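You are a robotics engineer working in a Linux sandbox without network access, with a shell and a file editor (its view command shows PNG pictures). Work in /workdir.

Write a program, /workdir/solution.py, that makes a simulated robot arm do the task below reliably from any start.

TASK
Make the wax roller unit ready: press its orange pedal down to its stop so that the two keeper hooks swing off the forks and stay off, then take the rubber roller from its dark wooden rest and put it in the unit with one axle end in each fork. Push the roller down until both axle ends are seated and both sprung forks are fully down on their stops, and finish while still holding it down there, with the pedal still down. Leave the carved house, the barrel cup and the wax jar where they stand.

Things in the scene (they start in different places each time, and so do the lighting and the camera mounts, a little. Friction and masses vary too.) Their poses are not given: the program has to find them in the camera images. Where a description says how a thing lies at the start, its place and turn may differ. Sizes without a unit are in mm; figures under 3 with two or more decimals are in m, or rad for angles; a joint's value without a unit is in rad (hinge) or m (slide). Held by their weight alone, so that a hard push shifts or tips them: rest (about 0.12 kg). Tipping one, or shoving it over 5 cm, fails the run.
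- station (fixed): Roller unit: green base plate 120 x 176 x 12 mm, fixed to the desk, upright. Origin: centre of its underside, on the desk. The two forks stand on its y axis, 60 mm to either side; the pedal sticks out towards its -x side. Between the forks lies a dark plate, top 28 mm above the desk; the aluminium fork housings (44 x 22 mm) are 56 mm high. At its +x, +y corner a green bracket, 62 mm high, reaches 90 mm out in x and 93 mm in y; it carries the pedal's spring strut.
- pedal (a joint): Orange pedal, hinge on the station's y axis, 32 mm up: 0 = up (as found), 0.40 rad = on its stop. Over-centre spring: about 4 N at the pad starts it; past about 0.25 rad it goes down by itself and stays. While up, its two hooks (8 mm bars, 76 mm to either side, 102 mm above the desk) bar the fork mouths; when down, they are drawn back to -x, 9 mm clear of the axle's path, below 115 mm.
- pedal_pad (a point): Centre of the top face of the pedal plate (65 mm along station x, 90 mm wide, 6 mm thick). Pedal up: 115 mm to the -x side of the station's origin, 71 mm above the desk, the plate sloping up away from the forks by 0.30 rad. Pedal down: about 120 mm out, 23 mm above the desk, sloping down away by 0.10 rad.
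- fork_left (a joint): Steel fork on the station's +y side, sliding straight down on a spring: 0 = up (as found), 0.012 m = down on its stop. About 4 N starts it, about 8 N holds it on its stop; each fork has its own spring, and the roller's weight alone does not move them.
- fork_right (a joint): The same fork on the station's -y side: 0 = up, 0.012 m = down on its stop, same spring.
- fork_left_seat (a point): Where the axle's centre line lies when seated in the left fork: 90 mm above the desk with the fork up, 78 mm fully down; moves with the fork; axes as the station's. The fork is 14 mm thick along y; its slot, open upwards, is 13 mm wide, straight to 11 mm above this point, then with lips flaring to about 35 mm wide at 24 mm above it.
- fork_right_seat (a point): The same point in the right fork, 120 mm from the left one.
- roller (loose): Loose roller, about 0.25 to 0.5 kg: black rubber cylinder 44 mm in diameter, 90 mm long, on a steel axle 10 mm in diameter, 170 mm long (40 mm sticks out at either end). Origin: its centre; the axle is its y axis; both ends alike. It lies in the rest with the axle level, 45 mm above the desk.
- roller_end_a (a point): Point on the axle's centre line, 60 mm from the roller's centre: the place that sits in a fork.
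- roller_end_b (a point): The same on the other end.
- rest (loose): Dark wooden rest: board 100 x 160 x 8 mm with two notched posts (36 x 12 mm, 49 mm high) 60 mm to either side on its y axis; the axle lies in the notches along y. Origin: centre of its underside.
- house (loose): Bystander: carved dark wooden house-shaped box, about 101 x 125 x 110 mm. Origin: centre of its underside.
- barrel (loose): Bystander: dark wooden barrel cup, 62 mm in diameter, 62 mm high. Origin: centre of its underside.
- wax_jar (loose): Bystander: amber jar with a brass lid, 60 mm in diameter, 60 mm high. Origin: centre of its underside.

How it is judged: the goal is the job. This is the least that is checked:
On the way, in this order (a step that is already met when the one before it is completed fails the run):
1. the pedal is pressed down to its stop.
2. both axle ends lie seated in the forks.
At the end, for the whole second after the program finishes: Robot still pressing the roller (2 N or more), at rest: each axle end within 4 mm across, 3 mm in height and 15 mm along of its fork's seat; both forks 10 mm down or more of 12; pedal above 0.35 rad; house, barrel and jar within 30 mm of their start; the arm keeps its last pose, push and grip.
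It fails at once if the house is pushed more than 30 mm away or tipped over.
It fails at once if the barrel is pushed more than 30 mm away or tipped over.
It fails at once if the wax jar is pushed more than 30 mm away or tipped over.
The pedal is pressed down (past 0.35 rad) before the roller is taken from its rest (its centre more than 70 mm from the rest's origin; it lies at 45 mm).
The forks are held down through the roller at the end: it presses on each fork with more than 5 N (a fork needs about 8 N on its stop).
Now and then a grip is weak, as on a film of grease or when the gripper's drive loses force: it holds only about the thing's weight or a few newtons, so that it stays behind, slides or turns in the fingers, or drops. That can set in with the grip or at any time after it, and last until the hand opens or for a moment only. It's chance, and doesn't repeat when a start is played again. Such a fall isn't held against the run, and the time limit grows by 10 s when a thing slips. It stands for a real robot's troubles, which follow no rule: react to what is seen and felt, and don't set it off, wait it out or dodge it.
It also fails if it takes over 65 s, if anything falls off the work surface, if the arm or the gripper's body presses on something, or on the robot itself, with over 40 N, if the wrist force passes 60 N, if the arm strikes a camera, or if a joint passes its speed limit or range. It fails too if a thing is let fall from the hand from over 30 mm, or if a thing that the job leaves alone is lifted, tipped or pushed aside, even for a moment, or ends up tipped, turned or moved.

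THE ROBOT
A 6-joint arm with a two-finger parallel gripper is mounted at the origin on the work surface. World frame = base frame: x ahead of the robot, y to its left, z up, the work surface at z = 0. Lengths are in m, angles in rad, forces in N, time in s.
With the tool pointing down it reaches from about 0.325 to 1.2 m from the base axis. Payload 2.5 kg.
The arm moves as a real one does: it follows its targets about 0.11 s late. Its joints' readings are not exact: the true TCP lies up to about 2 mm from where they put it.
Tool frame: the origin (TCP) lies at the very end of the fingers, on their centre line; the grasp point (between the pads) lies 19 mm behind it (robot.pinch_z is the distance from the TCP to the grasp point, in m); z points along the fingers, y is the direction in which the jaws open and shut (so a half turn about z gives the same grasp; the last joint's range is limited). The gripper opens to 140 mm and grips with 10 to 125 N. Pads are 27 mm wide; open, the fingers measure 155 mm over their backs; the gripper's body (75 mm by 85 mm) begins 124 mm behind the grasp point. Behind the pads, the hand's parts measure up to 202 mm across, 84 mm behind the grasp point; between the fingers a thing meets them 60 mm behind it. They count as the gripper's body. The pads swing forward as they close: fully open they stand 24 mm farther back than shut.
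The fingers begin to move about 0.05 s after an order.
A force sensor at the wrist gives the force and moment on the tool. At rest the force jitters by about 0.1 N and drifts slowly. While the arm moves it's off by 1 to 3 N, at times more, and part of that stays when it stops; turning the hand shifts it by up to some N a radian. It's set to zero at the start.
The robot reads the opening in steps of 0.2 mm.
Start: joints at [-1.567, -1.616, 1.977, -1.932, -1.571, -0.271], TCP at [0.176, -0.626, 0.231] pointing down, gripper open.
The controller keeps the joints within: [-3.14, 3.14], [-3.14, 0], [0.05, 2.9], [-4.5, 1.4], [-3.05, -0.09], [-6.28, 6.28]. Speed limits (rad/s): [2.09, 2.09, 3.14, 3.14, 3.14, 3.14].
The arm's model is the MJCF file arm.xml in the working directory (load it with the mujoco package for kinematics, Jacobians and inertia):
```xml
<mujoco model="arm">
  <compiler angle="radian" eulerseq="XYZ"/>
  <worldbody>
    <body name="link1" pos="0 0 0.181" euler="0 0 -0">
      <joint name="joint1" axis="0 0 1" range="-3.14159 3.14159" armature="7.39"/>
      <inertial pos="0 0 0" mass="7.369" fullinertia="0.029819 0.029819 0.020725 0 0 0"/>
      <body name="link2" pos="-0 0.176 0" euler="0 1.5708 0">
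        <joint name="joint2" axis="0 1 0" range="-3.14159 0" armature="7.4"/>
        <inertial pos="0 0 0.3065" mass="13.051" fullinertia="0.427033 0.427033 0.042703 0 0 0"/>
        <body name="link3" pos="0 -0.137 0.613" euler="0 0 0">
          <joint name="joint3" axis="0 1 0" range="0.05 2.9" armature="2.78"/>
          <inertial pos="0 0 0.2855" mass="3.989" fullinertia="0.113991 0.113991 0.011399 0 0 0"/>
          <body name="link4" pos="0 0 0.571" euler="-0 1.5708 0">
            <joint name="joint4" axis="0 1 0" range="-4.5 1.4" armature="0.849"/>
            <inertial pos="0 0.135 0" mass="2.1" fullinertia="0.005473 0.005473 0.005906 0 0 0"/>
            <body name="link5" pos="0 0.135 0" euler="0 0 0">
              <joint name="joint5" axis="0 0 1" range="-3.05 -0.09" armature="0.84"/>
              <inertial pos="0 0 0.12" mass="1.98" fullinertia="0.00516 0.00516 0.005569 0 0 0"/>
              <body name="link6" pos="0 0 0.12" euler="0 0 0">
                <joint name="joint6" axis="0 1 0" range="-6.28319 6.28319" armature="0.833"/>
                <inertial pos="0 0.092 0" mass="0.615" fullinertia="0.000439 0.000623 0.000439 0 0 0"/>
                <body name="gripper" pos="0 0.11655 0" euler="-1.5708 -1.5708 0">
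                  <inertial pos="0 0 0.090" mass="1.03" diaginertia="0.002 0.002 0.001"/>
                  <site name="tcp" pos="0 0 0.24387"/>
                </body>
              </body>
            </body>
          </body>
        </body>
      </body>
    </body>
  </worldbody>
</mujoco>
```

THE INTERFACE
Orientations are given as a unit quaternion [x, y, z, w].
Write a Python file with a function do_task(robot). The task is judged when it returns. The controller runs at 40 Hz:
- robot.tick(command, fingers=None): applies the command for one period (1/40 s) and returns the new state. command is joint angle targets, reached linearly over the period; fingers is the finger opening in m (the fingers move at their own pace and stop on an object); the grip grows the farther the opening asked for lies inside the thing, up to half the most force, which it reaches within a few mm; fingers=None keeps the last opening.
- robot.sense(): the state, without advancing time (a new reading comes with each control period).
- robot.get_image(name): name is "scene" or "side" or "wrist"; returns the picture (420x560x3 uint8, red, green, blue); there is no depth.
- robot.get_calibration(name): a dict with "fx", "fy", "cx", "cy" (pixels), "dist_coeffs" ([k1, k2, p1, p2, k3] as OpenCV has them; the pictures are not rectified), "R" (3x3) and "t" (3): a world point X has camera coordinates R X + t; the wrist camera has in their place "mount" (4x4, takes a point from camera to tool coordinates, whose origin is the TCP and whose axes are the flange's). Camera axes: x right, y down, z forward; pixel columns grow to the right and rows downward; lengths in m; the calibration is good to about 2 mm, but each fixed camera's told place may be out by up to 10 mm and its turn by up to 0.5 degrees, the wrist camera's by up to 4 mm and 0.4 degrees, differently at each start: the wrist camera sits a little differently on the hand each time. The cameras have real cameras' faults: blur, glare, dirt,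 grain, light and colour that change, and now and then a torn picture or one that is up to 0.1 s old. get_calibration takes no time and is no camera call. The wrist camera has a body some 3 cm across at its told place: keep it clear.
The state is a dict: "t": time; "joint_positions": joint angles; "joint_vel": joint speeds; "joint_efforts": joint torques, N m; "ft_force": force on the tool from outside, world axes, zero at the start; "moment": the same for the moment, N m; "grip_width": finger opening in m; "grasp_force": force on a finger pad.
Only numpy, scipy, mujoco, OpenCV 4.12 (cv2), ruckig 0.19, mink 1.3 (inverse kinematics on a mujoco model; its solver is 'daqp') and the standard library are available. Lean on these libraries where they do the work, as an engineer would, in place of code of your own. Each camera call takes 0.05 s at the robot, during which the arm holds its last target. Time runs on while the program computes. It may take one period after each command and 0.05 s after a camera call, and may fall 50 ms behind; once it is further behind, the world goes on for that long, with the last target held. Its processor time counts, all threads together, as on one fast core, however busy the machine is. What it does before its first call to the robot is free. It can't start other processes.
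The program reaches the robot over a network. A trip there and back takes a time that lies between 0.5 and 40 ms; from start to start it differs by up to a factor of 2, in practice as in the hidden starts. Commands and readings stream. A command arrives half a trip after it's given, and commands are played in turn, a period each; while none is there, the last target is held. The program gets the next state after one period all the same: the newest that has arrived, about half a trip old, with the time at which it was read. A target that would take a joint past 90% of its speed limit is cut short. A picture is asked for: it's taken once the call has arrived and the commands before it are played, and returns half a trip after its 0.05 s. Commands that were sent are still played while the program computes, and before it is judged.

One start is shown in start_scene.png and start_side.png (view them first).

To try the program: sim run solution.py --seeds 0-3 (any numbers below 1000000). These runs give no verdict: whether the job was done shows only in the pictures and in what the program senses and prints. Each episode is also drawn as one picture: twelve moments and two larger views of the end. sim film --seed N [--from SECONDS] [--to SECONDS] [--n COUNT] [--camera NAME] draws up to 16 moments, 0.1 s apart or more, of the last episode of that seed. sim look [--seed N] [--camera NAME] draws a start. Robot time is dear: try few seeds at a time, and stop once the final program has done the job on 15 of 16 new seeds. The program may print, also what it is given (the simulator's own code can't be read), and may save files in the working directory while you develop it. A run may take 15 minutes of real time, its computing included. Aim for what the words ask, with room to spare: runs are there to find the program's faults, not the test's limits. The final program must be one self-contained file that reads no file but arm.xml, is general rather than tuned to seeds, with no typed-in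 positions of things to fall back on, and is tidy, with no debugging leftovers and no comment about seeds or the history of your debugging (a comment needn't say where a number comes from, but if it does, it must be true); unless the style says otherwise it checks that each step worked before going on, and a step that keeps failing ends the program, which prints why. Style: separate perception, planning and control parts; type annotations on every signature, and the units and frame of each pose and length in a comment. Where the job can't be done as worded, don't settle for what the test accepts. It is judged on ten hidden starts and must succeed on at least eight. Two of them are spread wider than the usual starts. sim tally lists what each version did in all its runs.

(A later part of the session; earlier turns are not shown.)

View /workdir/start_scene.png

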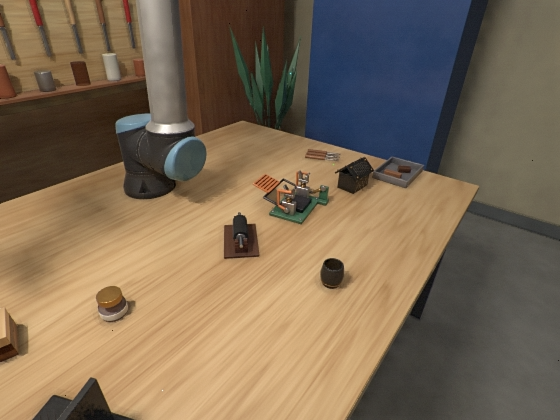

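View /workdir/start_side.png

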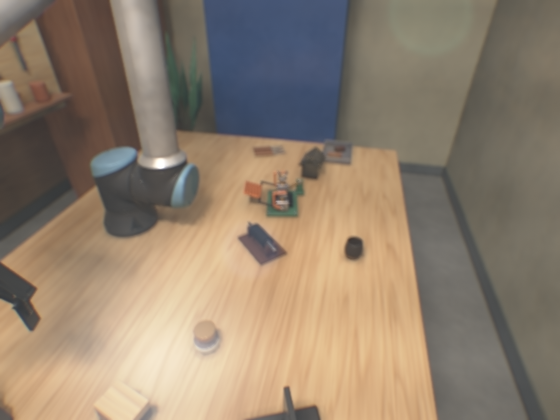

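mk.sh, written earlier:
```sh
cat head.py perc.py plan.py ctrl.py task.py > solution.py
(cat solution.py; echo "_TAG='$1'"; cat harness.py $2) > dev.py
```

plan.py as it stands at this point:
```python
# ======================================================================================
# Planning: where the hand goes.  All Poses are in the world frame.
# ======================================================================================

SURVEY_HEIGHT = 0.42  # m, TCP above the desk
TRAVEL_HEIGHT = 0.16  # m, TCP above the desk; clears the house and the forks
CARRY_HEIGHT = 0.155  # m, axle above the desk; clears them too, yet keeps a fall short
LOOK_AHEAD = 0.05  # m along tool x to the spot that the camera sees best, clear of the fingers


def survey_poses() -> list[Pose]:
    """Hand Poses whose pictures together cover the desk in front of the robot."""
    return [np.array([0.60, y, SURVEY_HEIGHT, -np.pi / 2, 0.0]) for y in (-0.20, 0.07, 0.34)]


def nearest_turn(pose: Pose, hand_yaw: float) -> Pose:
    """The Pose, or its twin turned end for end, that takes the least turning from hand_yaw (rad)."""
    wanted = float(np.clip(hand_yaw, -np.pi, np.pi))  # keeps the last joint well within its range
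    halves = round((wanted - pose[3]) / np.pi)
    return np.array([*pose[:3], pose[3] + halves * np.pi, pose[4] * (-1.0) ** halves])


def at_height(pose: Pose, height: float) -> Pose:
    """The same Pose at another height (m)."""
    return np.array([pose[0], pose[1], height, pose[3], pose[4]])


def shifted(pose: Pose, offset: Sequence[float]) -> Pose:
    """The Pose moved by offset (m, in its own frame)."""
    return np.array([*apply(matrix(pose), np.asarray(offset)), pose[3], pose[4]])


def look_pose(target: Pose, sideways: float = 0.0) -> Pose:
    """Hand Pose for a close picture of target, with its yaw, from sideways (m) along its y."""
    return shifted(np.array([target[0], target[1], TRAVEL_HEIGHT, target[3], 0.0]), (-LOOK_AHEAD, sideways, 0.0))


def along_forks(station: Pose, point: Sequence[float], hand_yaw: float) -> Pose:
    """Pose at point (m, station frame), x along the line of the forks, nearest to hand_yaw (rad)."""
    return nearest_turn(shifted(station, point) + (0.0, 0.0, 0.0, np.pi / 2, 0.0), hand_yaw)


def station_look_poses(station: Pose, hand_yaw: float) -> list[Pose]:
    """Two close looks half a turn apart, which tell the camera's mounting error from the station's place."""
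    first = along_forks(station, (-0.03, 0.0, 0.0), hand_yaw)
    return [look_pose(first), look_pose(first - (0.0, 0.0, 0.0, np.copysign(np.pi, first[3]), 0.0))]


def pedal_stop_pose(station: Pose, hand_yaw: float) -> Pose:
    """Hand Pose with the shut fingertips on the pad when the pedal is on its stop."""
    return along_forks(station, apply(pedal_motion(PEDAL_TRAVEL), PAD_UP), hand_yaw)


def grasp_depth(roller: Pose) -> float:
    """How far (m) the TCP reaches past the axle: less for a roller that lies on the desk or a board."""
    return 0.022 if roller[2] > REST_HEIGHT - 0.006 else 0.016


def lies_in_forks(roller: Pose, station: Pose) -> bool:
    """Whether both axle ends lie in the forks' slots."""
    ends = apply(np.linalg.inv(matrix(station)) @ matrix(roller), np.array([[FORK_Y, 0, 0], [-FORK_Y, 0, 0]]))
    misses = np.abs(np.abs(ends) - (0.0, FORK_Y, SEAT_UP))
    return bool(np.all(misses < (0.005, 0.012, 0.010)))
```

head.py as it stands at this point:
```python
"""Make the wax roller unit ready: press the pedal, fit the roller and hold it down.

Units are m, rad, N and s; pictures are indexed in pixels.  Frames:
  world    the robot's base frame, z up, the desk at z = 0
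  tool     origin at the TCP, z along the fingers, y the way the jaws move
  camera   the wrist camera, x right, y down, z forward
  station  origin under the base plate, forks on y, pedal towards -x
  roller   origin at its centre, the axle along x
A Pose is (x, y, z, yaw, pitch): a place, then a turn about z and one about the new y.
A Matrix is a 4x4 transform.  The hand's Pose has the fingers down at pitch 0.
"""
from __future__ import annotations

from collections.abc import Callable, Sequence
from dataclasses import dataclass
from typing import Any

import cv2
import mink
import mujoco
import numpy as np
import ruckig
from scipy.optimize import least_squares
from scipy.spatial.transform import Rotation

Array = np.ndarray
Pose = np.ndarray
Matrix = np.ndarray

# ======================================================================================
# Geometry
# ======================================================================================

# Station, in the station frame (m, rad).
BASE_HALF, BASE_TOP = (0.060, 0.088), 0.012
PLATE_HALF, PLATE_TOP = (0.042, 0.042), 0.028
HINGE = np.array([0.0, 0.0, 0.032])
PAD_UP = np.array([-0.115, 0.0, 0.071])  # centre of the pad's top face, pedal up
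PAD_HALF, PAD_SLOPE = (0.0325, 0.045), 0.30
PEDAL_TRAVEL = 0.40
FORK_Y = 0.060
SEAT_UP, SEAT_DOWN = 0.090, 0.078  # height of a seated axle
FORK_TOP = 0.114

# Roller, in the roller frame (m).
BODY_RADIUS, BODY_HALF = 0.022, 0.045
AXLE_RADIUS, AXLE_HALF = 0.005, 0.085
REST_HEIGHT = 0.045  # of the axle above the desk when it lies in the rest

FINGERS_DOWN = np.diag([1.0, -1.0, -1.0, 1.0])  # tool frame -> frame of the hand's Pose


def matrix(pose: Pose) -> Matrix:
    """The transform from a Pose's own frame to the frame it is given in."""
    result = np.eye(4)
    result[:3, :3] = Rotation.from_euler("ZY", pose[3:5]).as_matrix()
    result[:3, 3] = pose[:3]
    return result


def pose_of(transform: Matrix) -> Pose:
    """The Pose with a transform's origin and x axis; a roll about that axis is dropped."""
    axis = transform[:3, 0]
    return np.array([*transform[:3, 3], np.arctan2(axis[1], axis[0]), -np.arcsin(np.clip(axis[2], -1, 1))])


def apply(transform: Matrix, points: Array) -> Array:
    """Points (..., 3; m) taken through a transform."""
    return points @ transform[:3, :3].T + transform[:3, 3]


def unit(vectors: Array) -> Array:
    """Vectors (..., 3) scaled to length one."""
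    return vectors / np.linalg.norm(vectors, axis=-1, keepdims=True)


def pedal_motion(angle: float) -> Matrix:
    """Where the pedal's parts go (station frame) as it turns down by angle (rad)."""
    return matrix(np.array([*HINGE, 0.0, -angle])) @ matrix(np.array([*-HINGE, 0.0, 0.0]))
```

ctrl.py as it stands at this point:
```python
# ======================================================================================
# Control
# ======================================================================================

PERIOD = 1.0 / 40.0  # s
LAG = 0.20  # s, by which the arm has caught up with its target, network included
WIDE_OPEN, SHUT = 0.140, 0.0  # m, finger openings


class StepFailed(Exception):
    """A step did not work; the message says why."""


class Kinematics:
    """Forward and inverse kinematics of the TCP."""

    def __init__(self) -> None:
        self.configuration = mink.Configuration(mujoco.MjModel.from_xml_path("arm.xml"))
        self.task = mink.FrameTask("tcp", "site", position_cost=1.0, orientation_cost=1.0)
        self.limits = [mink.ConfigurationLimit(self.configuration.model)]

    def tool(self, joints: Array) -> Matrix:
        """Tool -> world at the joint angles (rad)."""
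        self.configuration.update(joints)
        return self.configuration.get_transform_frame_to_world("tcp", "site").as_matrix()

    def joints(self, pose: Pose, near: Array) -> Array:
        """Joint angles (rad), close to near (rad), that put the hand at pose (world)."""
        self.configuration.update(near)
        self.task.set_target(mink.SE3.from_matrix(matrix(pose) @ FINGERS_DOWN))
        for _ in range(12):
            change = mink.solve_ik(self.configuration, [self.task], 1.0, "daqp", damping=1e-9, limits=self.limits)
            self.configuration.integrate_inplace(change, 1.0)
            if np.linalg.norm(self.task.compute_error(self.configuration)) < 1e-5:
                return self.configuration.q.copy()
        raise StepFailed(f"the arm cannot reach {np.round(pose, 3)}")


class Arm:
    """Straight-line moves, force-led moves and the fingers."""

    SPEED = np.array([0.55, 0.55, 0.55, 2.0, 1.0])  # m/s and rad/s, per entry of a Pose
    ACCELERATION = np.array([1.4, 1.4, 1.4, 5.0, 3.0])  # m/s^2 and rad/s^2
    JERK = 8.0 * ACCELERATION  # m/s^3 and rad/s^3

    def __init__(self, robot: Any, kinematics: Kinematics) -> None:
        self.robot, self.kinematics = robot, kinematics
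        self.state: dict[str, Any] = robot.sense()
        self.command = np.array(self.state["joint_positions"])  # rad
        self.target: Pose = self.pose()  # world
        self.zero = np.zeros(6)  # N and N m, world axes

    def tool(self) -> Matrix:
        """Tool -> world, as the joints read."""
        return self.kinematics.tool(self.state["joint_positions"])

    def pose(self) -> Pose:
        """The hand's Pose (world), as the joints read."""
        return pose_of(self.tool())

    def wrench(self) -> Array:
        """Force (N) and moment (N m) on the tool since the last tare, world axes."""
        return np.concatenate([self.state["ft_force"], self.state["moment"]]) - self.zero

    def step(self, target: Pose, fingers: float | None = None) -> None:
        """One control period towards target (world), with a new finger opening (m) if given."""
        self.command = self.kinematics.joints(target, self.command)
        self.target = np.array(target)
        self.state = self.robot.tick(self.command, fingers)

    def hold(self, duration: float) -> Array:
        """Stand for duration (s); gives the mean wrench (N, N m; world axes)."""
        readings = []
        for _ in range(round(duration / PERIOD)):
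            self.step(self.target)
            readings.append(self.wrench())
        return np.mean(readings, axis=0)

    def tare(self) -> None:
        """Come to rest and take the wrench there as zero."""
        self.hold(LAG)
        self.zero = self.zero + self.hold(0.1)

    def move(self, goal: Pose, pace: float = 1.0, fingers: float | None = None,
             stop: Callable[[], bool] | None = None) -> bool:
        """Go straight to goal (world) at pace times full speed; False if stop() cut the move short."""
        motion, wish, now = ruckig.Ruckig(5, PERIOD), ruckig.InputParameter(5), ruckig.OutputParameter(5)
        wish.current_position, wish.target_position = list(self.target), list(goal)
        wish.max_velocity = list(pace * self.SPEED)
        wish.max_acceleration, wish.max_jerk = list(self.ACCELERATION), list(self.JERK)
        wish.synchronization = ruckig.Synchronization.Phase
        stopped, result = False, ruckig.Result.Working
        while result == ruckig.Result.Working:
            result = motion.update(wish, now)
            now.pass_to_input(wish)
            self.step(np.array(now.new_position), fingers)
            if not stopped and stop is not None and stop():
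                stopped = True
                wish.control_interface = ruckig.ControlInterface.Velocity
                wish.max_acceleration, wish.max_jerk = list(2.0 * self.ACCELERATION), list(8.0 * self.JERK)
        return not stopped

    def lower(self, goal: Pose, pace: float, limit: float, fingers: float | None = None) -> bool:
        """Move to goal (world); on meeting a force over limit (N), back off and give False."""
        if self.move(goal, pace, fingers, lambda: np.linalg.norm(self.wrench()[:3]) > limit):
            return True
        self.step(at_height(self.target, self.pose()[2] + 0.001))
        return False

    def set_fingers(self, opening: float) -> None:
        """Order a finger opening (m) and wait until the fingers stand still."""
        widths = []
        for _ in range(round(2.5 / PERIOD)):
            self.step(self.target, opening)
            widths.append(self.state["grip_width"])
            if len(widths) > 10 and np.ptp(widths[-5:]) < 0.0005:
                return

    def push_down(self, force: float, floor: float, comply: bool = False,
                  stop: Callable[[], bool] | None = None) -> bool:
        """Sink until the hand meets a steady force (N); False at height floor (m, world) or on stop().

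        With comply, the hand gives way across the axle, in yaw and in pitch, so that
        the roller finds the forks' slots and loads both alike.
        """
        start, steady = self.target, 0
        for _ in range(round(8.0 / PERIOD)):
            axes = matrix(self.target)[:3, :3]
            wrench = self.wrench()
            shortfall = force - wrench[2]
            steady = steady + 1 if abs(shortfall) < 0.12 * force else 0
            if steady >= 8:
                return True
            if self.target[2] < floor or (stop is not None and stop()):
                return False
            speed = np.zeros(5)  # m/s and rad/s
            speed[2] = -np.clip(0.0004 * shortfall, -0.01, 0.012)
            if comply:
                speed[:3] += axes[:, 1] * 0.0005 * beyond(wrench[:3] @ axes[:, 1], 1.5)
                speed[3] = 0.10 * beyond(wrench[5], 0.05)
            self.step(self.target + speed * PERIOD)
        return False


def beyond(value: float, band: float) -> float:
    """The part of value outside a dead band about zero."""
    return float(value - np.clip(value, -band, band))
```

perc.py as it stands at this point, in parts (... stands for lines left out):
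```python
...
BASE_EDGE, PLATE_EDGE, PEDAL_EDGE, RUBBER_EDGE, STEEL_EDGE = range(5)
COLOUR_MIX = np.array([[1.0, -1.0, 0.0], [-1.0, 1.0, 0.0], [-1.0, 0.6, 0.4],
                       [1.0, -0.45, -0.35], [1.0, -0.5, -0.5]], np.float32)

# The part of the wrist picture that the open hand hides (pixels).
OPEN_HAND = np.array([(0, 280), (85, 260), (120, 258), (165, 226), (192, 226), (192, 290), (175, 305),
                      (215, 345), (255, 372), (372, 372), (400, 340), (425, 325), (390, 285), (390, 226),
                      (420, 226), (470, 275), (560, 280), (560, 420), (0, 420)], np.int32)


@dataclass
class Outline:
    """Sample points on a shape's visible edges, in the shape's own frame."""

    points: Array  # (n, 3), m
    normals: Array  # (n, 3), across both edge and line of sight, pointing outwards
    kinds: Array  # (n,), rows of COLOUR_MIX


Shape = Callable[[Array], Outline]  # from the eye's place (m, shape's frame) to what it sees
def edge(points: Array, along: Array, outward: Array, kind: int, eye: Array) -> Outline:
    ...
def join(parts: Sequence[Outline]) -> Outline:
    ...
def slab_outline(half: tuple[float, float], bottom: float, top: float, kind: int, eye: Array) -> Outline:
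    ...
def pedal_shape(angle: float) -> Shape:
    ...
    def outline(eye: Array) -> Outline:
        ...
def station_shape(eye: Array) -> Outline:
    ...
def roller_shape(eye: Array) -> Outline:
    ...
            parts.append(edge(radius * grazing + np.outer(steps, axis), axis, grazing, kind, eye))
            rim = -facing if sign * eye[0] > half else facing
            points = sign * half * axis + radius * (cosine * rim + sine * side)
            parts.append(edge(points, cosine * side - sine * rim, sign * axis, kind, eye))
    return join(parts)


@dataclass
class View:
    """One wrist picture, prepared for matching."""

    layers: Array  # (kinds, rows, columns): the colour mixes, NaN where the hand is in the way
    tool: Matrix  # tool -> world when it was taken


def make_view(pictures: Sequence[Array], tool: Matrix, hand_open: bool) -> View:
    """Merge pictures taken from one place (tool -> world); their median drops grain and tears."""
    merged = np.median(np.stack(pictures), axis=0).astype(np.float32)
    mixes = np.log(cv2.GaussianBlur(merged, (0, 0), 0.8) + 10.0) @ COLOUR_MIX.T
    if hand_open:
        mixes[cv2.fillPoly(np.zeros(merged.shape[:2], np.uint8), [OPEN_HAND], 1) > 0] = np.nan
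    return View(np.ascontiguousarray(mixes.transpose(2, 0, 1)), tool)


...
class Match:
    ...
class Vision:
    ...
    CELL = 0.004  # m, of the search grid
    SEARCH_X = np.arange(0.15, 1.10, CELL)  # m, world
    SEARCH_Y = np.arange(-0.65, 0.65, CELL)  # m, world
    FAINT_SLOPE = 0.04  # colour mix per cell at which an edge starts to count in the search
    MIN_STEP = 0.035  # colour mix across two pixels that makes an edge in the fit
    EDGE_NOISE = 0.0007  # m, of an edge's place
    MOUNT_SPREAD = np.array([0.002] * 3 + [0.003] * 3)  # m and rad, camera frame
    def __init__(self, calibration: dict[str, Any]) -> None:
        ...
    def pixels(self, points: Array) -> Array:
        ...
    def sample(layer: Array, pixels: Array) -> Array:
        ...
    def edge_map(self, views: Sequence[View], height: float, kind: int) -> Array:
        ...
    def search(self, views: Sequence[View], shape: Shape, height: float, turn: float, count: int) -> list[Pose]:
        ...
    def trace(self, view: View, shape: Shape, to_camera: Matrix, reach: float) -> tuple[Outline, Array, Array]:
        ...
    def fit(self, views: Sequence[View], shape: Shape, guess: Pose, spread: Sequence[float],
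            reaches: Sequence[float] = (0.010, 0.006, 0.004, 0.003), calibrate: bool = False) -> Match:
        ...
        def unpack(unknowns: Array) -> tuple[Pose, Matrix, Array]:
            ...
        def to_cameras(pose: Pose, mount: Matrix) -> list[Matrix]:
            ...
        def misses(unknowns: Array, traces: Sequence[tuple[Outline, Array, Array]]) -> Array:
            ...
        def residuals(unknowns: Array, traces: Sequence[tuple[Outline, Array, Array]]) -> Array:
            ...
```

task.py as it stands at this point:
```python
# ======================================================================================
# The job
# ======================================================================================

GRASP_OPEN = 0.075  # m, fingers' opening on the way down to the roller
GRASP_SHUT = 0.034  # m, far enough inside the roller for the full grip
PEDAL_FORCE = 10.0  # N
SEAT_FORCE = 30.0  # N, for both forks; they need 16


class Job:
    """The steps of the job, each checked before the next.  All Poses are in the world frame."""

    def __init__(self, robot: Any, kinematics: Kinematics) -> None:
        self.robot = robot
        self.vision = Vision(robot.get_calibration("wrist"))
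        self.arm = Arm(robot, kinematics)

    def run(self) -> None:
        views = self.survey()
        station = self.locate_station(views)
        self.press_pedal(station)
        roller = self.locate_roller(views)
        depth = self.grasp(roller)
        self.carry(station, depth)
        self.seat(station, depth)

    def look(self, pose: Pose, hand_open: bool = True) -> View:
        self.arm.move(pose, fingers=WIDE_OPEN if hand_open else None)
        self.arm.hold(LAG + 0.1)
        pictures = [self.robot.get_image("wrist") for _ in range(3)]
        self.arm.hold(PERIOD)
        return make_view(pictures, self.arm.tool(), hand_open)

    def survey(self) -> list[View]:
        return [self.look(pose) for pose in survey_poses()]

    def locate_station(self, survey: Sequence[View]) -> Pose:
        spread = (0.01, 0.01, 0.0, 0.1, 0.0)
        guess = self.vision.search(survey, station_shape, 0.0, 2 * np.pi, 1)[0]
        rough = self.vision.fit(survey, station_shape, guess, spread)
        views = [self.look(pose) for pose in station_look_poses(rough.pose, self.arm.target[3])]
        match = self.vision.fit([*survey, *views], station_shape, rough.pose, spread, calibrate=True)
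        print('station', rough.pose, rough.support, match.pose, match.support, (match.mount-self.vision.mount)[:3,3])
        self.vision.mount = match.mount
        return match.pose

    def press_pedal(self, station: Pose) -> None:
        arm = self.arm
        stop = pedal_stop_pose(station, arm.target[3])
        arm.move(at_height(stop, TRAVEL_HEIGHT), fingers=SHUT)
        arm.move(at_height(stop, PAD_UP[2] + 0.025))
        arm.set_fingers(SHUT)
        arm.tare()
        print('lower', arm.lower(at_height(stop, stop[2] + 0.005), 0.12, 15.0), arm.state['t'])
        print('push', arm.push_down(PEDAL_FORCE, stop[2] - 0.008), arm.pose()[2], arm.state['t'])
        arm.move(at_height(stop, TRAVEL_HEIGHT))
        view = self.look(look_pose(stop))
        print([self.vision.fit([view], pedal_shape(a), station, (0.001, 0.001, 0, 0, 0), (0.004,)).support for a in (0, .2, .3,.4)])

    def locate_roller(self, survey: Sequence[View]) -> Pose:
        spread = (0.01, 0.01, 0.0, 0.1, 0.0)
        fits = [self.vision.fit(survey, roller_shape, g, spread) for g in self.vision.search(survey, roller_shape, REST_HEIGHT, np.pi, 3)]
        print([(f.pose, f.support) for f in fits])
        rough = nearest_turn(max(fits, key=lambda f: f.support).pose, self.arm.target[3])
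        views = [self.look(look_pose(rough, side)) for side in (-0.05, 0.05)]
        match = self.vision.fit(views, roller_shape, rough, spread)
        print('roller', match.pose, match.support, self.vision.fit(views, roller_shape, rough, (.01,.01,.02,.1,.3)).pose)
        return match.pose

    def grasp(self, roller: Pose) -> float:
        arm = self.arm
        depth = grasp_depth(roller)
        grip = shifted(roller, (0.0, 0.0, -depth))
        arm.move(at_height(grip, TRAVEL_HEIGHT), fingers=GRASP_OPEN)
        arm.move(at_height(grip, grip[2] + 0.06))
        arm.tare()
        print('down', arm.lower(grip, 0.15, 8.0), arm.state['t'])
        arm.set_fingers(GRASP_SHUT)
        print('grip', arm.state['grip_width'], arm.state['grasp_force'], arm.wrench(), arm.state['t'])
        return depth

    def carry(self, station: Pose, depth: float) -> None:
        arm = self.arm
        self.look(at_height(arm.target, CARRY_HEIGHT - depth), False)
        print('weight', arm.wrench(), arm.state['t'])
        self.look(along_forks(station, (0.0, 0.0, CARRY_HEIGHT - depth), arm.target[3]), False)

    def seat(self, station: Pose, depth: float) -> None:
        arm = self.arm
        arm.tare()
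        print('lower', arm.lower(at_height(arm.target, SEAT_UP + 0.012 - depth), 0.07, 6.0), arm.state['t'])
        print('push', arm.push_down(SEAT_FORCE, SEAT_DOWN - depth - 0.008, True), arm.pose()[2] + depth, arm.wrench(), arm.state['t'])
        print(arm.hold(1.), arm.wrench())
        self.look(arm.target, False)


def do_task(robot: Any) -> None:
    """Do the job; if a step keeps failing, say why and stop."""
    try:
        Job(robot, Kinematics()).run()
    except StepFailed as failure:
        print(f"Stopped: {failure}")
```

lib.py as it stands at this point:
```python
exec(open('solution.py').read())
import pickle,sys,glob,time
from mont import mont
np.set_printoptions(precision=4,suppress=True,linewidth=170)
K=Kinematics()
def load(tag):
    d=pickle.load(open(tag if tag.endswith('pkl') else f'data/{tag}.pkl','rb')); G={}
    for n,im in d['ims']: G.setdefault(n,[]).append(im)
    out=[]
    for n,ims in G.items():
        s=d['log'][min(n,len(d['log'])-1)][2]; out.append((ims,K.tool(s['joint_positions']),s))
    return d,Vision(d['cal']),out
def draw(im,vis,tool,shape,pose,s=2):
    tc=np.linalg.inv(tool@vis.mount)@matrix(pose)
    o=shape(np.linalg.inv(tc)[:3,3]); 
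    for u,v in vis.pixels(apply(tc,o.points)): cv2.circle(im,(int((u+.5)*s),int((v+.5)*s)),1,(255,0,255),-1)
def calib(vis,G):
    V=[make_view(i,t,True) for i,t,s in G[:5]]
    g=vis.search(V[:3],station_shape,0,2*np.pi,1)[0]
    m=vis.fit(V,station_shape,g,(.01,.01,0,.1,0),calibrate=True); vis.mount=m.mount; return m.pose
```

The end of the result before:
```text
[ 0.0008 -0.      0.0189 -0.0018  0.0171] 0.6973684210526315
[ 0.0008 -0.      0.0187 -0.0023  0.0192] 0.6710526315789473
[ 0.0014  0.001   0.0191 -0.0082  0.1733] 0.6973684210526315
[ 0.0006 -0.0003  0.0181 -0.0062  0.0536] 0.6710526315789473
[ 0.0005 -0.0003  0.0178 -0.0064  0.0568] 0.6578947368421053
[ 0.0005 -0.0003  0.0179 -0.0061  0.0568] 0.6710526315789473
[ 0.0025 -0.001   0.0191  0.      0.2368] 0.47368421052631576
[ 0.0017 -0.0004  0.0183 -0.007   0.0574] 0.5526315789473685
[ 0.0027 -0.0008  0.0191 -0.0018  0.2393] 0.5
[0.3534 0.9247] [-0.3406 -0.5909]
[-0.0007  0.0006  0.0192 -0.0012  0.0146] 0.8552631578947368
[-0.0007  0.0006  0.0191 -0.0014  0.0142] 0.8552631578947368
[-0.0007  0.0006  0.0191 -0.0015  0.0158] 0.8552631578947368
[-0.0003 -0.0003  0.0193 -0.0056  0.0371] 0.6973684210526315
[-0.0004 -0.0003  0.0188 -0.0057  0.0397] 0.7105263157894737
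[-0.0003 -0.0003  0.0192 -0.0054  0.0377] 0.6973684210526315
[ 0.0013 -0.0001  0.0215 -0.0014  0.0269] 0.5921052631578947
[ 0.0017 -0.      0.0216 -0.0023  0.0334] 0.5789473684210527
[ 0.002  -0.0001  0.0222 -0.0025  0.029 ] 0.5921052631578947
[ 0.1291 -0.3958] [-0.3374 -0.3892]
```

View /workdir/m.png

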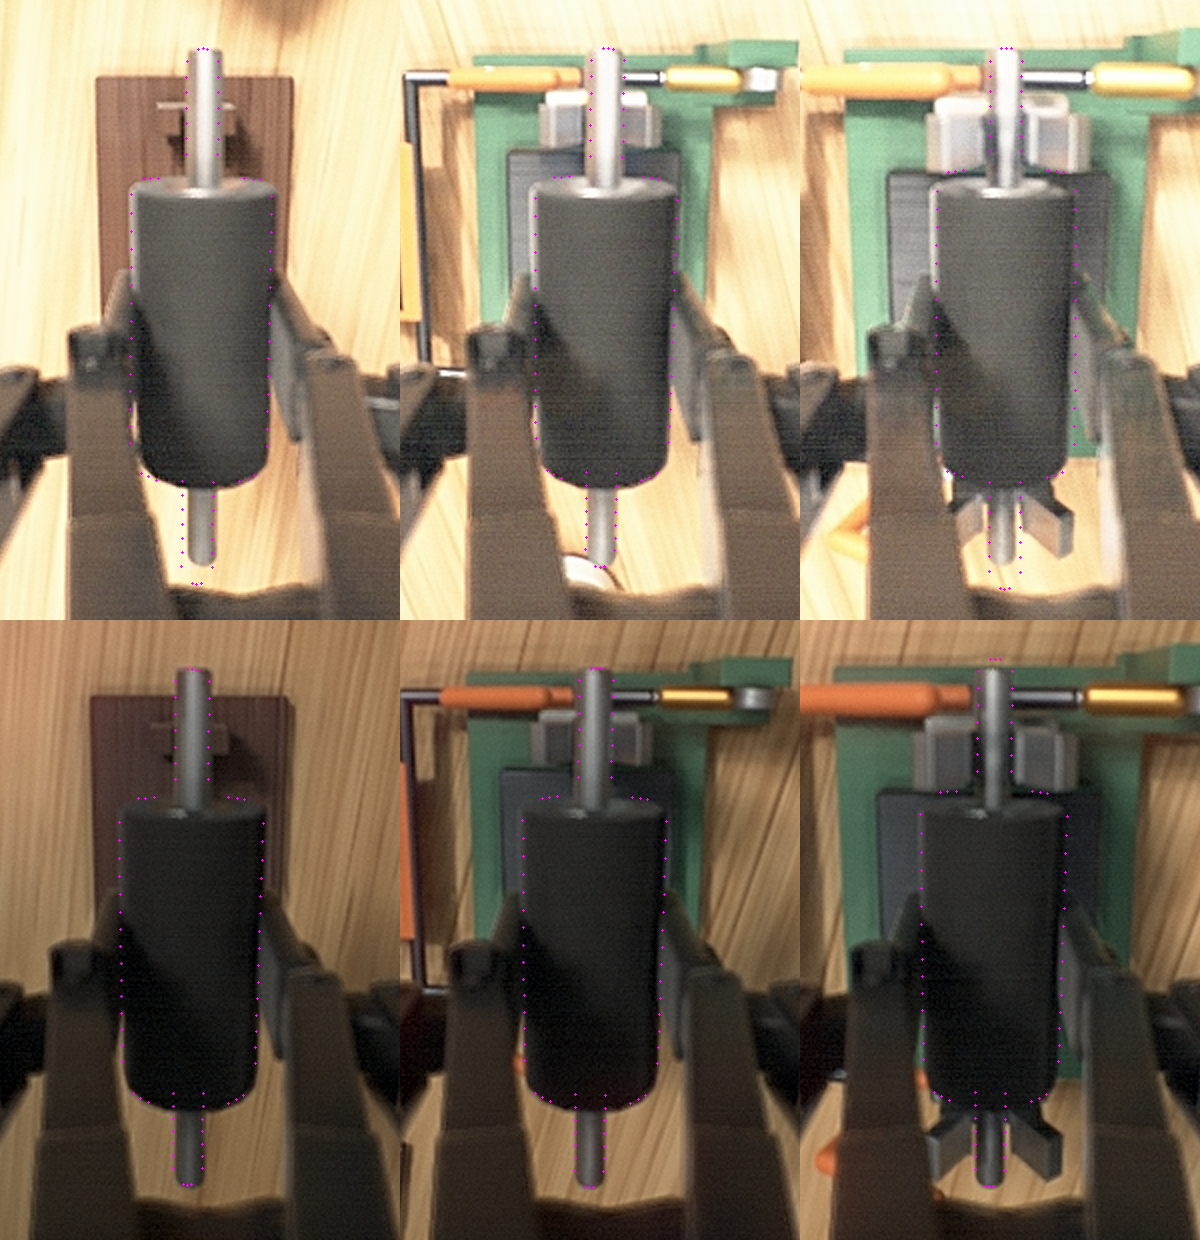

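```bash
cd /workdir; python - <<'E'
s=open('plan.py').read()
a=s.index('def grasp_depth'); b=s.index('def lies_in_forks')
s=s[:a]+'''def grasp_pose(roller: Pose, along: float) -> Pose:
    """Hand Pose that holds the roller along (m) its axle from the centre; shallower if it lies on the desk."""
    depth = GRASP_DEPTH if roller[2] > REST_HEIGHT - 0.006 else 0.016
    return shifted(np.array([*roller[:4], np.clip(roller[4], -0.5, 0.5)]), (along, 0.0, -depth))


def holding(roller: Pose, held: Array) -> Pose:
    """Hand Pose that brings the roller to a Pose, its centre being at held (m, hand's frame)."""
    return shifted(roller, -held)


'''+s[b:]
s=s.replace("LOOK_AHEAD =","GRASP_DEPTH = 0.022  # m by which the TCP reaches past the axle, which centres it on the pads\nLOOK_AHEAD =")
s=s.replace("FORK_TOP = 0.114\n","")
open('plan.py','w').write(s)
s=open('head.py').read().replace("FORK_TOP = 0.114\n","TALLEST = 0.115  # nothing on the desk, the station included, stands higher\n"); open('head.py','w').write(s)

s=open('ctrl.py').read()
a=s.index('    def move(')
s=s[:a]+'''    def path(self, goal: Pose, pace: float) -> Iterator[Pose]:
        """A Pose (world) for each period of a straight, smooth move to goal at pace times full speed."""
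        wish, trajectory = ruckig.InputParameter(5), ruckig.Trajectory(5)
        wish.current_position, wish.target_position = list(self.target), list(goal)
        wish.max_velocity = list(pace * self.SPEED)
        wish.max_acceleration, wish.max_jerk = list(self.ACCELERATION), list(self.JERK)
        wish.synchronization = ruckig.Synchronization.Phase
        ruckig.Ruckig(5).calculate(wish, trajectory)
        for time in np.arange(PERIOD, trajectory.duration + PERIOD, PERIOD):
            yield np.array(trajectory.at_time(min(time, trajectory.duration))[0])

    def move(self, goal: Pose, pace: float = 1.0, fingers: float | None = None) -> None:
        """Go straight to goal (world) at pace times full speed, ordering a finger opening (m) if given."""
        for target in self.path(goal, pace):
            self.step(target, fingers)

    def move_until(self, goal: Pose, pace: float, stop: Callable[[], bool]) -> bool:
        """Like move, but stand where the hand is, and give False, as soon as stop() holds."""
        for target in self.path(goal, pace):
            self.step(target)
            if stop():
                self.step(np.array([*self.pose()[:3], *self.target[3:]]))
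                return False
        return True

    def meets(self, force: float) -> bool:
        """Whether the tool meets more than force (N)."""
        return bool(np.linalg.norm(self.wrench()[:3]) > force)

    def set_fingers(self, opening: float, speed: float = 1.0) -> None:
        """Take the fingers to an opening (m) at up to speed (m/s) and wait until they stand still."""
        order, widths = self.state["grip_width"], []
        for _ in range(round(2.5 / PERIOD)):
            order += np.clip(opening - order, -speed * PERIOD, speed * PERIOD)
            self.step(self.target, order)
            if abs(order - opening) < 1e-6:
                widths.append(self.state["grip_width"])
            if len(widths) > 6 and np.ptp(widths[-4:]) < 0.0005:
                return

    def push_down(self, force: float, floor: float, comply: bool = False,
                  stop: Callable[[], bool] | None = None) -> bool:
        """Sink until the hand meets a steady force (N); False at height floor (m, world) or on stop().

        With comply, the hand gives way along its y and in yaw, so that an axle finds its slots.
        """
        steady = 0
        for _ in range(round(8.0 / PERIOD)):
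            wrench = self.wrench()
            shortfall = force - wrench[2]
            steady = steady + 1 if abs(shortfall) < 2.0 else 0
            if steady >= 8:
                return True
            if self.target[2] < floor or (stop is not None and stop()):
                return False
            # The arm is stiff and late, so the gain falls as the force comes near.
            speed = np.zeros(5)  # m/s and rad/s
            speed[2] = -np.clip(shortfall * (1.5e-4 + 2e-5 * abs(shortfall)), -0.008, 0.012)
            if comply:
                across = matrix(self.target)[:3, 1]
                speed[:3] += across * 2.5e-4 * beyond(wrench[:3] @ across, 1.5)
                speed[3] = 0.04 * beyond(wrench[5], 0.05)
            self.step(self.target + speed * PERIOD)
        return False

    def moment_about(self, point: Array, wrench: Array) -> Array:
        """A wrench's moment (N m, world axes) about point (m, world) instead of about the sensor."""
        sensor = apply(self.tool(), np.array([0.0, 0.0, -SENSOR_BACK]))
        return wrench[3:] + np.cross(sensor - point, wrench[:3])


def beyond(value: float, band: float) -> float:
    """The part of value outside a dead band about zero."""
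    return float(value - np.clip(value, -band, band))


'''
s=s.replace('WIDE_OPEN, SHUT','SENSOR_BACK = 0.339  # m behind the TCP: the point that the wrist\'s moments refer to\nWIDE_OPEN, SHUT')
open('ctrl.py','w').write(s)
s=open('head.py').read().replace("Callable, Sequence","Callable, Iterator, Sequence"); open('head.py','w').write(s)

s=open('perc.py').read()
s=s.rstrip()+'''

    def find_station(self, views: Sequence[View]) -> Match:
        """The best match for the station anywhere on the desk (world)."""
        guesses = self.search(views, station_shape, 0.0, 2 * np.pi, 2)
        return max((self.fit(views, station_shape, guess, LEVEL) for guess in guesses), key=lambda m: m.support)

    def find_rollers(self, views: Sequence[View], fallen: bool) -> list[Match]:
        """Matches for the roller (world), best first: in its rest or, if fallen, lying anyhow."""
        heights = (BODY_RADIUS, REST_HEIGHT, 0.068, SEAT_UP) if fallen else (REST_HEIGHT,)
        guesses = [guess for height in heights for guess in self.search(views, roller_shape, height, np.pi, 3)]
        matches = [self.fit(views, roller_shape, guess, ANYHOW if fallen else LEVEL) for guess in guesses]
        distinct: list[Match] = []
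        for match in sorted(matches, key=lambda m: -m.support):
            if all(np.linalg.norm(match.pose[:2] - other.pose[:2]) > 0.03 for other in distinct):
                distinct.append(match)
        return distinct

    def refine_roller(self, views: Sequence[View], guess: Pose, fallen: bool) -> Match:
        """The roller (world) from close views; if fallen, its height and pitch are fitted too."""
        if not fallen:
            return self.fit(views, roller_shape, guess, LEVEL)
        starts = [np.array([*guess[:4], pitch]) for pitch in (guess[4], 0.0, -0.3, 0.3)]
        reaches = (0.016, 0.010, 0.006, 0.004, 0.003)
        best = max((self.fit(views, roller_shape, start, ANYHOW, reaches) for start in starts),
                   key=lambda m: m.support)
        if abs(best.pose[4]) < 0.05:  # level, as far as the pictures can tell
            best.pose[4] = 0.0
        return best

    def pedal_is_up(self, view: View, station: Pose) -> bool:
        """Whether the view shows the pedal of the station (world) raised rather than down."""
        up, down = (self.fit([view], pedal_shape(angle), station, (0.001, 0.001, 0.0, 0.0, 0.0), (0.004,)).support
                    for angle in (0.0, PEDAL_TRAVEL))
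        return up > max(down, 0.5)


'''
s=s.replace('''

@dataclass
class Outline''','''
# How far a first guess at a Pose may be out (m, rad), for a thing that stands level and for one that may not.
LEVEL = (0.01, 0.01, 0.0, 0.1, 0.0)
ANYHOW = (0.01, 0.01, 0.02, 0.1, 0.3)


@dataclass
class Outline''',1)
open('perc.py','w').write(s)
E
cat > task.py <<'E'
# ======================================================================================
# The job
# ======================================================================================

GRASP_OPEN = 0.066  # m, finger opening on the way down to the roller
GRASP_SHUT = 0.033  # m, far enough inside the roller for the full grip
HELD_WIDTHS = (0.037, 0.048)  # m, finger openings that mean the roller is between the pads
FIRM_GRIP = 35.0  # N on a pad; the full grip is about 62
PEDAL_FORCE = 10.0  # N
SEAT_FORCE = 30.0  # N on both forks together; they need 16
MIN_SUPPORT = 0.45  # of a match that is believed
CREEP = 0.035  # pace at which the hand can still stop in time on something rigid
TRIES = 3  # of each step


class RollerLost(StepFailed):
    """The roller is not where it should be and has to be looked for."""


class Job:
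    """The steps of the job, each checked before the next.  All Poses are in the world frame."""

    def __init__(self, robot: Any, kinematics: Kinematics) -> None:
        self.robot = robot
        self.vision = Vision(robot.get_calibration("wrist"))
        self.arm = Arm(robot, kinematics)

    def run(self) -> None:
        """Press the pedal, then fit the roller, fetching it again whenever it is lost."""
        station, survey = self.locate_station()
        self.press_pedal(station)
        fallen = False
        for _ in range(TRIES + 1):
            try:
                roller = self.locate_roller(survey, fallen)
                held = self.pick(roller, station, fallen)
                if not lies_in_forks(roller, station):
                    self.lift(held, fallen)
                    self.carry(station, held)
                self.seat(station, held)
                return
            except RollerLost as trouble:
                print(f"{trouble}; looking for the roller again")
                self.withdraw()
                survey, fallen = self.survey(), True
        raise StepFailed("the roller was lost again and again")

    # ---- looking

    def look(self, pose: Pose) -> View:
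        """Take a view from a hand Pose, at rest and with the fingers wide open."""
        self.arm.move(pose, fingers=WIDE_OPEN)
        self.arm.hold(LAG + 0.1)
        pictures = [self.robot.get_image("wrist") for _ in range(3)]
        self.arm.hold(PERIOD)
        return make_view(pictures, self.arm.tool())

    def survey(self) -> list[View]:
        """Views of the whole desk from high up."""
        return [self.look(pose) for pose in survey_poses()]

    def locate_station(self) -> tuple[Pose, list[View]]:
        """The station's Pose and the survey it was found in; corrects the camera's mount on the way."""
        for _ in range(TRIES):
            survey = self.survey()
            rough = self.vision.find_station(survey).pose
            close = [self.look(pose) for pose in station_look_poses(rough, self.arm.target[3])]
            match = self.vision.fit(survey + close, station_shape, rough, LEVEL, calibrate=True)
            if match.support >= MIN_SUPPORT:
                self.vision.mount = match.mount
                return match.pose, survey
        raise StepFailed("the roller unit is not to be seen")

    def locate_roller(self, survey: Sequence[View], fallen: bool) -> Pose:
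        """The roller's Pose: the survey's likeliest find that a close stereo pair confirms."""
        for candidate in self.vision.find_rollers(survey, fallen)[:2]:
            rough = nearest_turn(candidate.pose, self.arm.target[3])
            close = [self.look(look_pose(rough, sideways)) for sideways in (-0.06, 0.06)]
            match = self.vision.refine_roller(close, rough, fallen)
            if match.support >= MIN_SUPPORT:
                return match.pose
        raise RollerLost("the roller is not to be seen")

    # ---- the pedal

    def press_pedal(self, station: Pose) -> None:
        """Push the pedal to its stop with the shut fingertips and see that it stays there."""
        arm = self.arm
        for _ in range(TRIES):
            stop = pedal_stop_pose(station, arm.target[3])
            arm.move(at_height(stop, TRAVEL_HEIGHT), fingers=SHUT)
            arm.set_fingers(SHUT)
            arm.move(at_height(stop, PAD_UP[2] + 0.020))
            arm.tare()
            arm.move_until(at_height(stop, stop[2] + 0.006), 0.10, lambda: arm.meets(15.0))
            on_stop = arm.push_down(PEDAL_FORCE, stop[2] - 0.008) and abs(arm.pose()[2] - stop[2]) < 0.005
            arm.move(at_height(stop, TRAVEL_HEIGHT))
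            view = self.look(look_pose(along_forks(station, (0.04, 0.0, 0.0), arm.target[3])))
            if on_stop and not self.vision.pedal_is_up(view, station):
                return
        raise StepFailed("the pedal does not go down to its stop and stay there")

    # ---- the roller.  "held" is always the place of its centre in the hand's frame (m).

    def hand_empty(self) -> bool:
        """Whether the fingers have anything but the roller's width between them."""
        return not HELD_WIDTHS[0] < self.arm.state["grip_width"] < HELD_WIDTHS[1]

    def grip_weak(self) -> bool:
        """Whether the grip has lost its force or the roller."""
        return self.hand_empty() or self.arm.state["grasp_force"] < FIRM_GRIP

    def withdraw(self) -> None:
        """Open the hand and rise clear of everything."""
        self.arm.set_fingers(GRASP_OPEN)
        self.arm.move(np.array([*self.arm.target[:2], TRAVEL_HEIGHT, self.arm.target[3], 0.0]), 0.5)

    def grip(self) -> None:
        """Close the fingers gently on the roller, again if the grip comes out weak."""
        for _ in range(TRIES):
            self.arm.set_fingers(GRASP_SHUT, 0.07)
            if self.hand_empty():
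                raise RollerLost("the fingers missed the roller")
            if not self.grip_weak():
                return
            self.arm.set_fingers(GRASP_OPEN)
        raise StepFailed("the gripper does not build up its force")

    def pick(self, roller: Pose, station: Pose, fallen: bool) -> Array:
        """Grip the roller, off its centre if something is in the fingers' way; gives held (m)."""
        arm = self.arm
        for along in (0.0, 0.025, -0.025):
            goal = grasp_pose(roller, along)
            # A fallen roller may lie against anything, so the hand feels its way down to it.
            crowded = fallen and np.linalg.norm(roller[:2] - station[:2]) < 0.20
            clearance = max(TALLEST - goal[2], 0.05) if crowded else 0.05
            above = shifted(goal, (0.0, 0.0, clearance))
            arm.move(at_height(above, TRAVEL_HEIGHT), fingers=GRASP_OPEN)
            arm.move(above)
            arm.tare()
            if not arm.move_until(goal, CREEP if fallen else 0.12, lambda: arm.meets(7.0)):
                arm.move(shifted(arm.target, (0.0, 0.0, 0.004)))  # the pads swing forward as they close
            held = apply(np.linalg.inv(matrix(arm.target)), roller[:3]) * (1.0, 0.0, 1.0)
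            if held[2] > 0.007:
                arm.hold(LAG)
                self.grip()
                return held
            arm.move(above, 0.5)
        raise RollerLost("the fingers cannot get round the roller")

    def lift(self, held: Array, fallen: bool) -> None:
        """Raise the roller to carrying height; if the grip fades, set it back down."""
        arm = self.arm
        start = arm.target
        if arm.move_until(at_height(start, CARRY_HEIGHT - held[2]), 0.12 if fallen else 0.3,
                          lambda: self.grip_weak() or arm.meets(30.0)):
            return
        if not self.hand_empty():
            arm.move_until(at_height(start, min(arm.target[2], start[2] + 0.025)), 0.2, self.hand_empty)
            arm.move_until(start, CREEP, lambda: self.hand_empty() or arm.wrench()[2] > 4.0)
        raise RollerLost("the roller did not come up in the fingers")

    def carry(self, station: Pose, held: Array) -> None:
        """Take the roller over the forks and lower it until it is about to touch their seats."""
        arm = self.arm
        above = holding(along_forks(station, (0.0, 0.0, CARRY_HEIGHT), arm.target[3]), held)
        arm.move(above, 0.55)
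        arm.tare()
        if not self.hand_empty():
            arm.move_until(at_height(above, SEAT_UP + 0.005 - held[2]), 0.08,
                           lambda: self.hand_empty() or arm.meets(6.0))
        if self.hand_empty():
            raise RollerLost("the roller fell from the fingers")

    def seat(self, station: Pose, held: Array) -> None:
        """Press the roller and both forks down to the stops and stay there.

        A roller that has slid or turned in the fingers shows in the height at which the hand
        stalls or in the forks' unequal loads.  It is then left lying in the forks and gripped afresh.
        """
        arm = self.arm
        for tries_left in reversed(range(TRIES + 1)):
            firm = arm.push_down(SEAT_FORCE, SEAT_DOWN - held[2] - 0.007, True, self.hand_empty)
            wrench = arm.hold(0.3)
            if self.hand_empty():
                raise RollerLost("the roller left the fingers at the forks")
            centre = shifted(arm.pose(), held)[:3]
            too_high = centre[2] - SEAT_DOWN
            lopsided = arm.moment_about(centre, wrench) @ matrix(arm.target)[:3, 1] / FORK_Y
            lesser_load = (min(wrench[2], arm.wrench()[2]) - abs(lopsided)) / 2.0
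            report = f"axle {1000 * too_high:+.1f} mm from the stops, {lesser_load:.1f} N on the lesser fork"
            if firm and abs(too_high) < 0.005 and lesser_load > 9.5:
                print(f"Roller seated and held down: {report}")
                return
            if not tries_left:
                raise StepFailed(f"the roller does not seat: {report}")
            print(f"Not seated yet: {report}")
            arm.move_until(shifted(arm.target, (0.0, 0.0, 0.016)), 0.06, lambda: arm.wrench()[2] < 2.0)
            if too_high > 0.035:  # the rubber stands on the loaded fork: move away from that one
                held = held - (np.copysign(0.008, lopsided), 0.0, 0.0)
                arm.move(shifted(arm.target, (np.copysign(0.008, lopsided), 0.0, 0.004)), 0.1)
                arm.move_until(at_height(arm.target, SEAT_UP + 0.005 - held[2]), 0.08, lambda: arm.meets(6.0))
            else:
                held = self.regrip_in_forks(station)

    def regrip_in_forks(self, station: Pose) -> Array:
        """Let the roller settle in the forks and grip it there by its middle; gives held (m)."""
        arm = self.arm
        arm.set_fingers(GRASP_OPEN, 0.07)
        arm.tare()
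        goal = grasp_pose(along_forks(station, (0.0, 0.0, SEAT_UP), arm.target[3]), 0.0)
        if not arm.move_until(goal, 0.06, lambda: arm.meets(7.0)):
            raise RollerLost("the roller does not lie in the forks")
        arm.tare()
        self.grip()
        return np.array([0.0, 0.0, GRASP_DEPTH])


def do_task(robot: Any) -> None:
    """Do the job; if a step keeps failing, say why and stop."""
    try:
        Job(robot, KINEMATICS).run()
    except StepFailed as failure:
        print(f"Stopped: {failure}")
E
sed -i 's/Job(robot, KINEMATICS)/Job(robot, Kinematics())/' task.py
python - <<'E'
s=open('/workdir/perc.py').read()
s=s.replace("tool: Matrix, hand_open: bool)","tool: Matrix)").replace("    if hand_open:\n    ","")
open('/workdir/perc.py','w').write(s)
E
sed -i 's/make_view(i,t,True)/make_view(i,t)/' lib.py
cat >> harness.py <<'E'
def _spy(cls,name,fmt):
    f=getattr(cls,name)
    def g(self,*a,**k):
        r=f(self,*a,**k); print(' ',name,fmt(self,r)); return r
    setattr(cls,name,g)
_spy(Vision,'find_rollers',lambda s,r:[(m.pose.round(3).tolist(),round(m.support,2)) for m in r[:3]])
_spy(Vision,'refine_roller',lambda s,r:(r.pose,round(r.support,2)))
_spy(Vision,'find_station',lambda s,r:(r.pose,round(r.support,2)))
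_spy(Job,'locate_station',lambda s,r:r[0])
_spy(Job,'pick',lambda s,r:(r,s.arm.state['t']))
_spy(Arm,'push_down',lambda s,r:(r,round(s.pose()[2],4),s.state['t']))
_spy(Vision,'pedal_is_up',lambda s,r:r)
E
sh mk.sh b; sim run dev.py --seeds 2-7
```

```text
seed 2: ran (31.55 s, 0.72 s of it while the program computed)
  peaks (forces smoothed over 0.04 s; joint_speed as a share of its limit): {'wrist_N': 27.74, 'joint_speed': 0.66}
  printed:
      find_station (array([ 0.6585, -0.1487,  0.    ,  6.0333,  0.    ]), 0.62)
      locate_station [ 0.6598 -0.1513  0.      6.0365  0.    ]
      push_down (True, np.float64(0.0231), 14.7667)
      pedal_is_up False
      find_rollers [([0.498, 0.1, 0.045, 0.853, 0.0], 0.7), ([0.681, -0.212, 0.045, 1.194, 0.0], 0.19), ([0.608, -0.187, 0.045, 1.503, 0.0], 0.17)]
      refine_roller (array([0.498 , 0.0999, 0.045 , 0.8576, 0.    ]), 0.79)
      pick (array([0.   , 0.   , 0.022]), 22.9417)
      push_down (True, np.float64(0.056), 29.9417)
    Roller seated and held down: axle +0.0 mm from the stops, 12.3 N on the lesser fork
    log b_6751 t 30.2417
seed 3: ran (31.74 s, 0.74 s of it while the program computed)
  peaks (forces smoothed over 0.04 s; joint_speed as a share of its limit): {'wrist_N': 29.71, 'joint_speed': 0.68}
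  printed:
      find_station (array([0.4883, 0.2003, 0.    , 0.0447, 0.    ]), 0.59)
      locate_station [0.4856 0.1989 0.     0.0488 0.    ]
      push_down (True, np.float64(0.0229), 14.5583)
      pedal_is_up False
      find_rollers [([0.442, -0.15, 0.045, 1.21, 0.0], 0.84), ([0.484, 0.255, 0.045, 0.201, 0.0], 0.27), ([0.454, -0.11, 0.045, 1.459, 0.0], 0.16)]
      refine_roller (array([ 0.4424, -0.1504,  0.045 ,  1.2157,  0.    ]), 0.93)
      pick (array([-0.   ,  0.   ,  0.022]), 23.0417)
      push_down (True, np.float64(0.056), 30.1417)
    Roller seated and held down: axle -0.0 mm from the stops, 12.9 N on the lesser fork
    log b_8677 t 30.4417
seed 4: ran (31.92 s, 0.71 s of it while the program computed)
  peaks (forces smoothed over 0.04 s; joint_speed as a share of its limit): {'wrist_N': 27.35, 'joint_speed': 0.66}
  printed:
      find_station (array([ 0.6586, -0.1808,  0.    ,  6.032 ,  0.    ]), 0.67)
      locate_station [ 0.6576 -0.181   0.      6.0289  0.    ]
      push_down (True, np.float64(0.0231), 14.825)
      pedal_is_up False
      find_rollers [([0.557, 0.101, 0.045, 1.223, 0.0], 0.82), ([0.684, -0.23, 0.045, 1.204, 0.0], 0.21), ([0.606, -0.214, 0.045, 1.467, 0.0], 0.18)]
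      refine_roller (array([0.5573, 0.0997, 0.045 , 1.2281, 0.    ]), 0.91)
      pick (array([0.   , 0.   , 0.022]), 23.1)
      push_down (True, np.float64(0.056), 30.325)
    Roller seated and held down: axle -0.0 mm from the stops, 13.7 N on the lesser fork
    log b_1910 t 30.625
seed 5: ran (31.93 s, 0.74 s of it while the program computed)
  peaks (forces smoothed over 0.04 s; joint_speed as a share of its limit): {'wrist_N': 30.25, 'joint_speed': 0.68}
  printed:
      find_station (array([0.5384, 0.0904, 0.    , 6.1501, 0.    ]), 0.53)
      locate_station [0.5383 0.0923 0.     6.1516 0.    ]
      push_down (True, np.float64(0.023), 14.5083)
      pedal_is_up False
      find_rollers [([0.656, -0.266, 0.045, 1.057, 0.0], 0.79), ([0.624, 0.527, 0.045, 2.349, 0.0], 0.26), ([0.668, -0.235, 0.045, 1.351, 0.0], 0.23)]
      refine_roller (array([ 0.6559, -0.2669,  0.045 ,  1.0597,  0.    ]), 0.85)
      pick (array([ 0.   , -0.   ,  0.022]), 22.9833)
      push_down (True, np.float64(0.0557), 30.3333)
    Roller seated and held down: axle -0.3 mm from the stops, 13.9 N on the lesser fork
    log b_5059 t 30.6333
seed 6: ran (31.41 s, 0.69 s of it while the program computed)
  peaks (forces smoothed over 0.04 s; joint_speed as a share of its limit): {'wrist_N': 31.26, 'joint_speed': 0.67}
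  printed:
      find_station (array([ 0.5679, -0.0953,  0.    ,  6.2046,  0.    ]), 0.74)
      locate_station [ 0.5675 -0.0972  0.      6.2073  0.    ]
      push_down (True, np.float64(0.023), 14.575)
      pedal_is_up False
      find_rollers [([0.604, 0.204, 0.045, 1.322, 0.0], 0.82), ([1.063, 0.434, 0.045, 1.422, 0.0], 0.21), ([0.608, 0.245, 0.045, 1.633, 0.0], 0.19)]
      refine_roller (array([0.6038, 0.2032, 0.045 , 1.3267, 0.    ]), 0.93)
      pick (array([0.   , 0.   , 0.022]), 22.8833)
      push_down (True, np.float64(0.0559), 29.8083)
    Roller seated and held down: axle -0.1 mm from the stops, 10.9 N on the lesser fork
    log b_9130 t 30.1083
seed 7: ran (35.03 s, 0.7 s of it while the program computed)
  peaks (forces smoothed over 0.04 s; joint_speed as a share of its limit): {'wrist_N': 33.15, 'joint_speed': 0.67}
  printed:
      find_station (array([0.6176, 0.1391, 0.    , 6.1168, 0.    ]), 0.69)
      locate_station [0.6166 0.1357 0.     6.1179 0.    ]
      push_down (True, np.float64(0.023), 14.5083)
      pedal_is_up False
      find_rollers [([0.625, -0.139, 0.045, 1.83, 0.0], 0.82), ([0.633, -0.171, 0.045, 1.825, 0.0], 0.34), ([0.64, 0.057, 0.045, 1.227, 0.0], 0.13)]
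      refine_roller (array([ 0.6244, -0.1383,  0.045 ,  1.8336,  0.    ]), 0.91)
      pick (array([0.   , 0.   , 0.022]), 22.7333)
      push_down (False, np.float64(0.0505), 29.0333)
    Not seated yet: axle -6.3 mm from the stops, 4.9 N on the lesser fork
      push_down (True, np.float64(0.0557), 33.4333)
    Roller seated and held down: axle -0.2 mm from the stops, 12.6 N on the lesser fork
    log b_7158 t 33.7333
seed 2 drawn, picture: /workdir/pics/film_12_2.png
seed 3 drawn, picture: /workdir/pics/film_12_3.png
seed 4 drawn, picture: /workdir/pics/film_12_4.png
seed 5 drawn, picture: /workdir/pics/film_12_5.png
seed 6 drawn, picture: /workdir/pics/film_12_6.png
seed 7 drawn, picture: /workdir/pics/film_12_7.png
6 run
```

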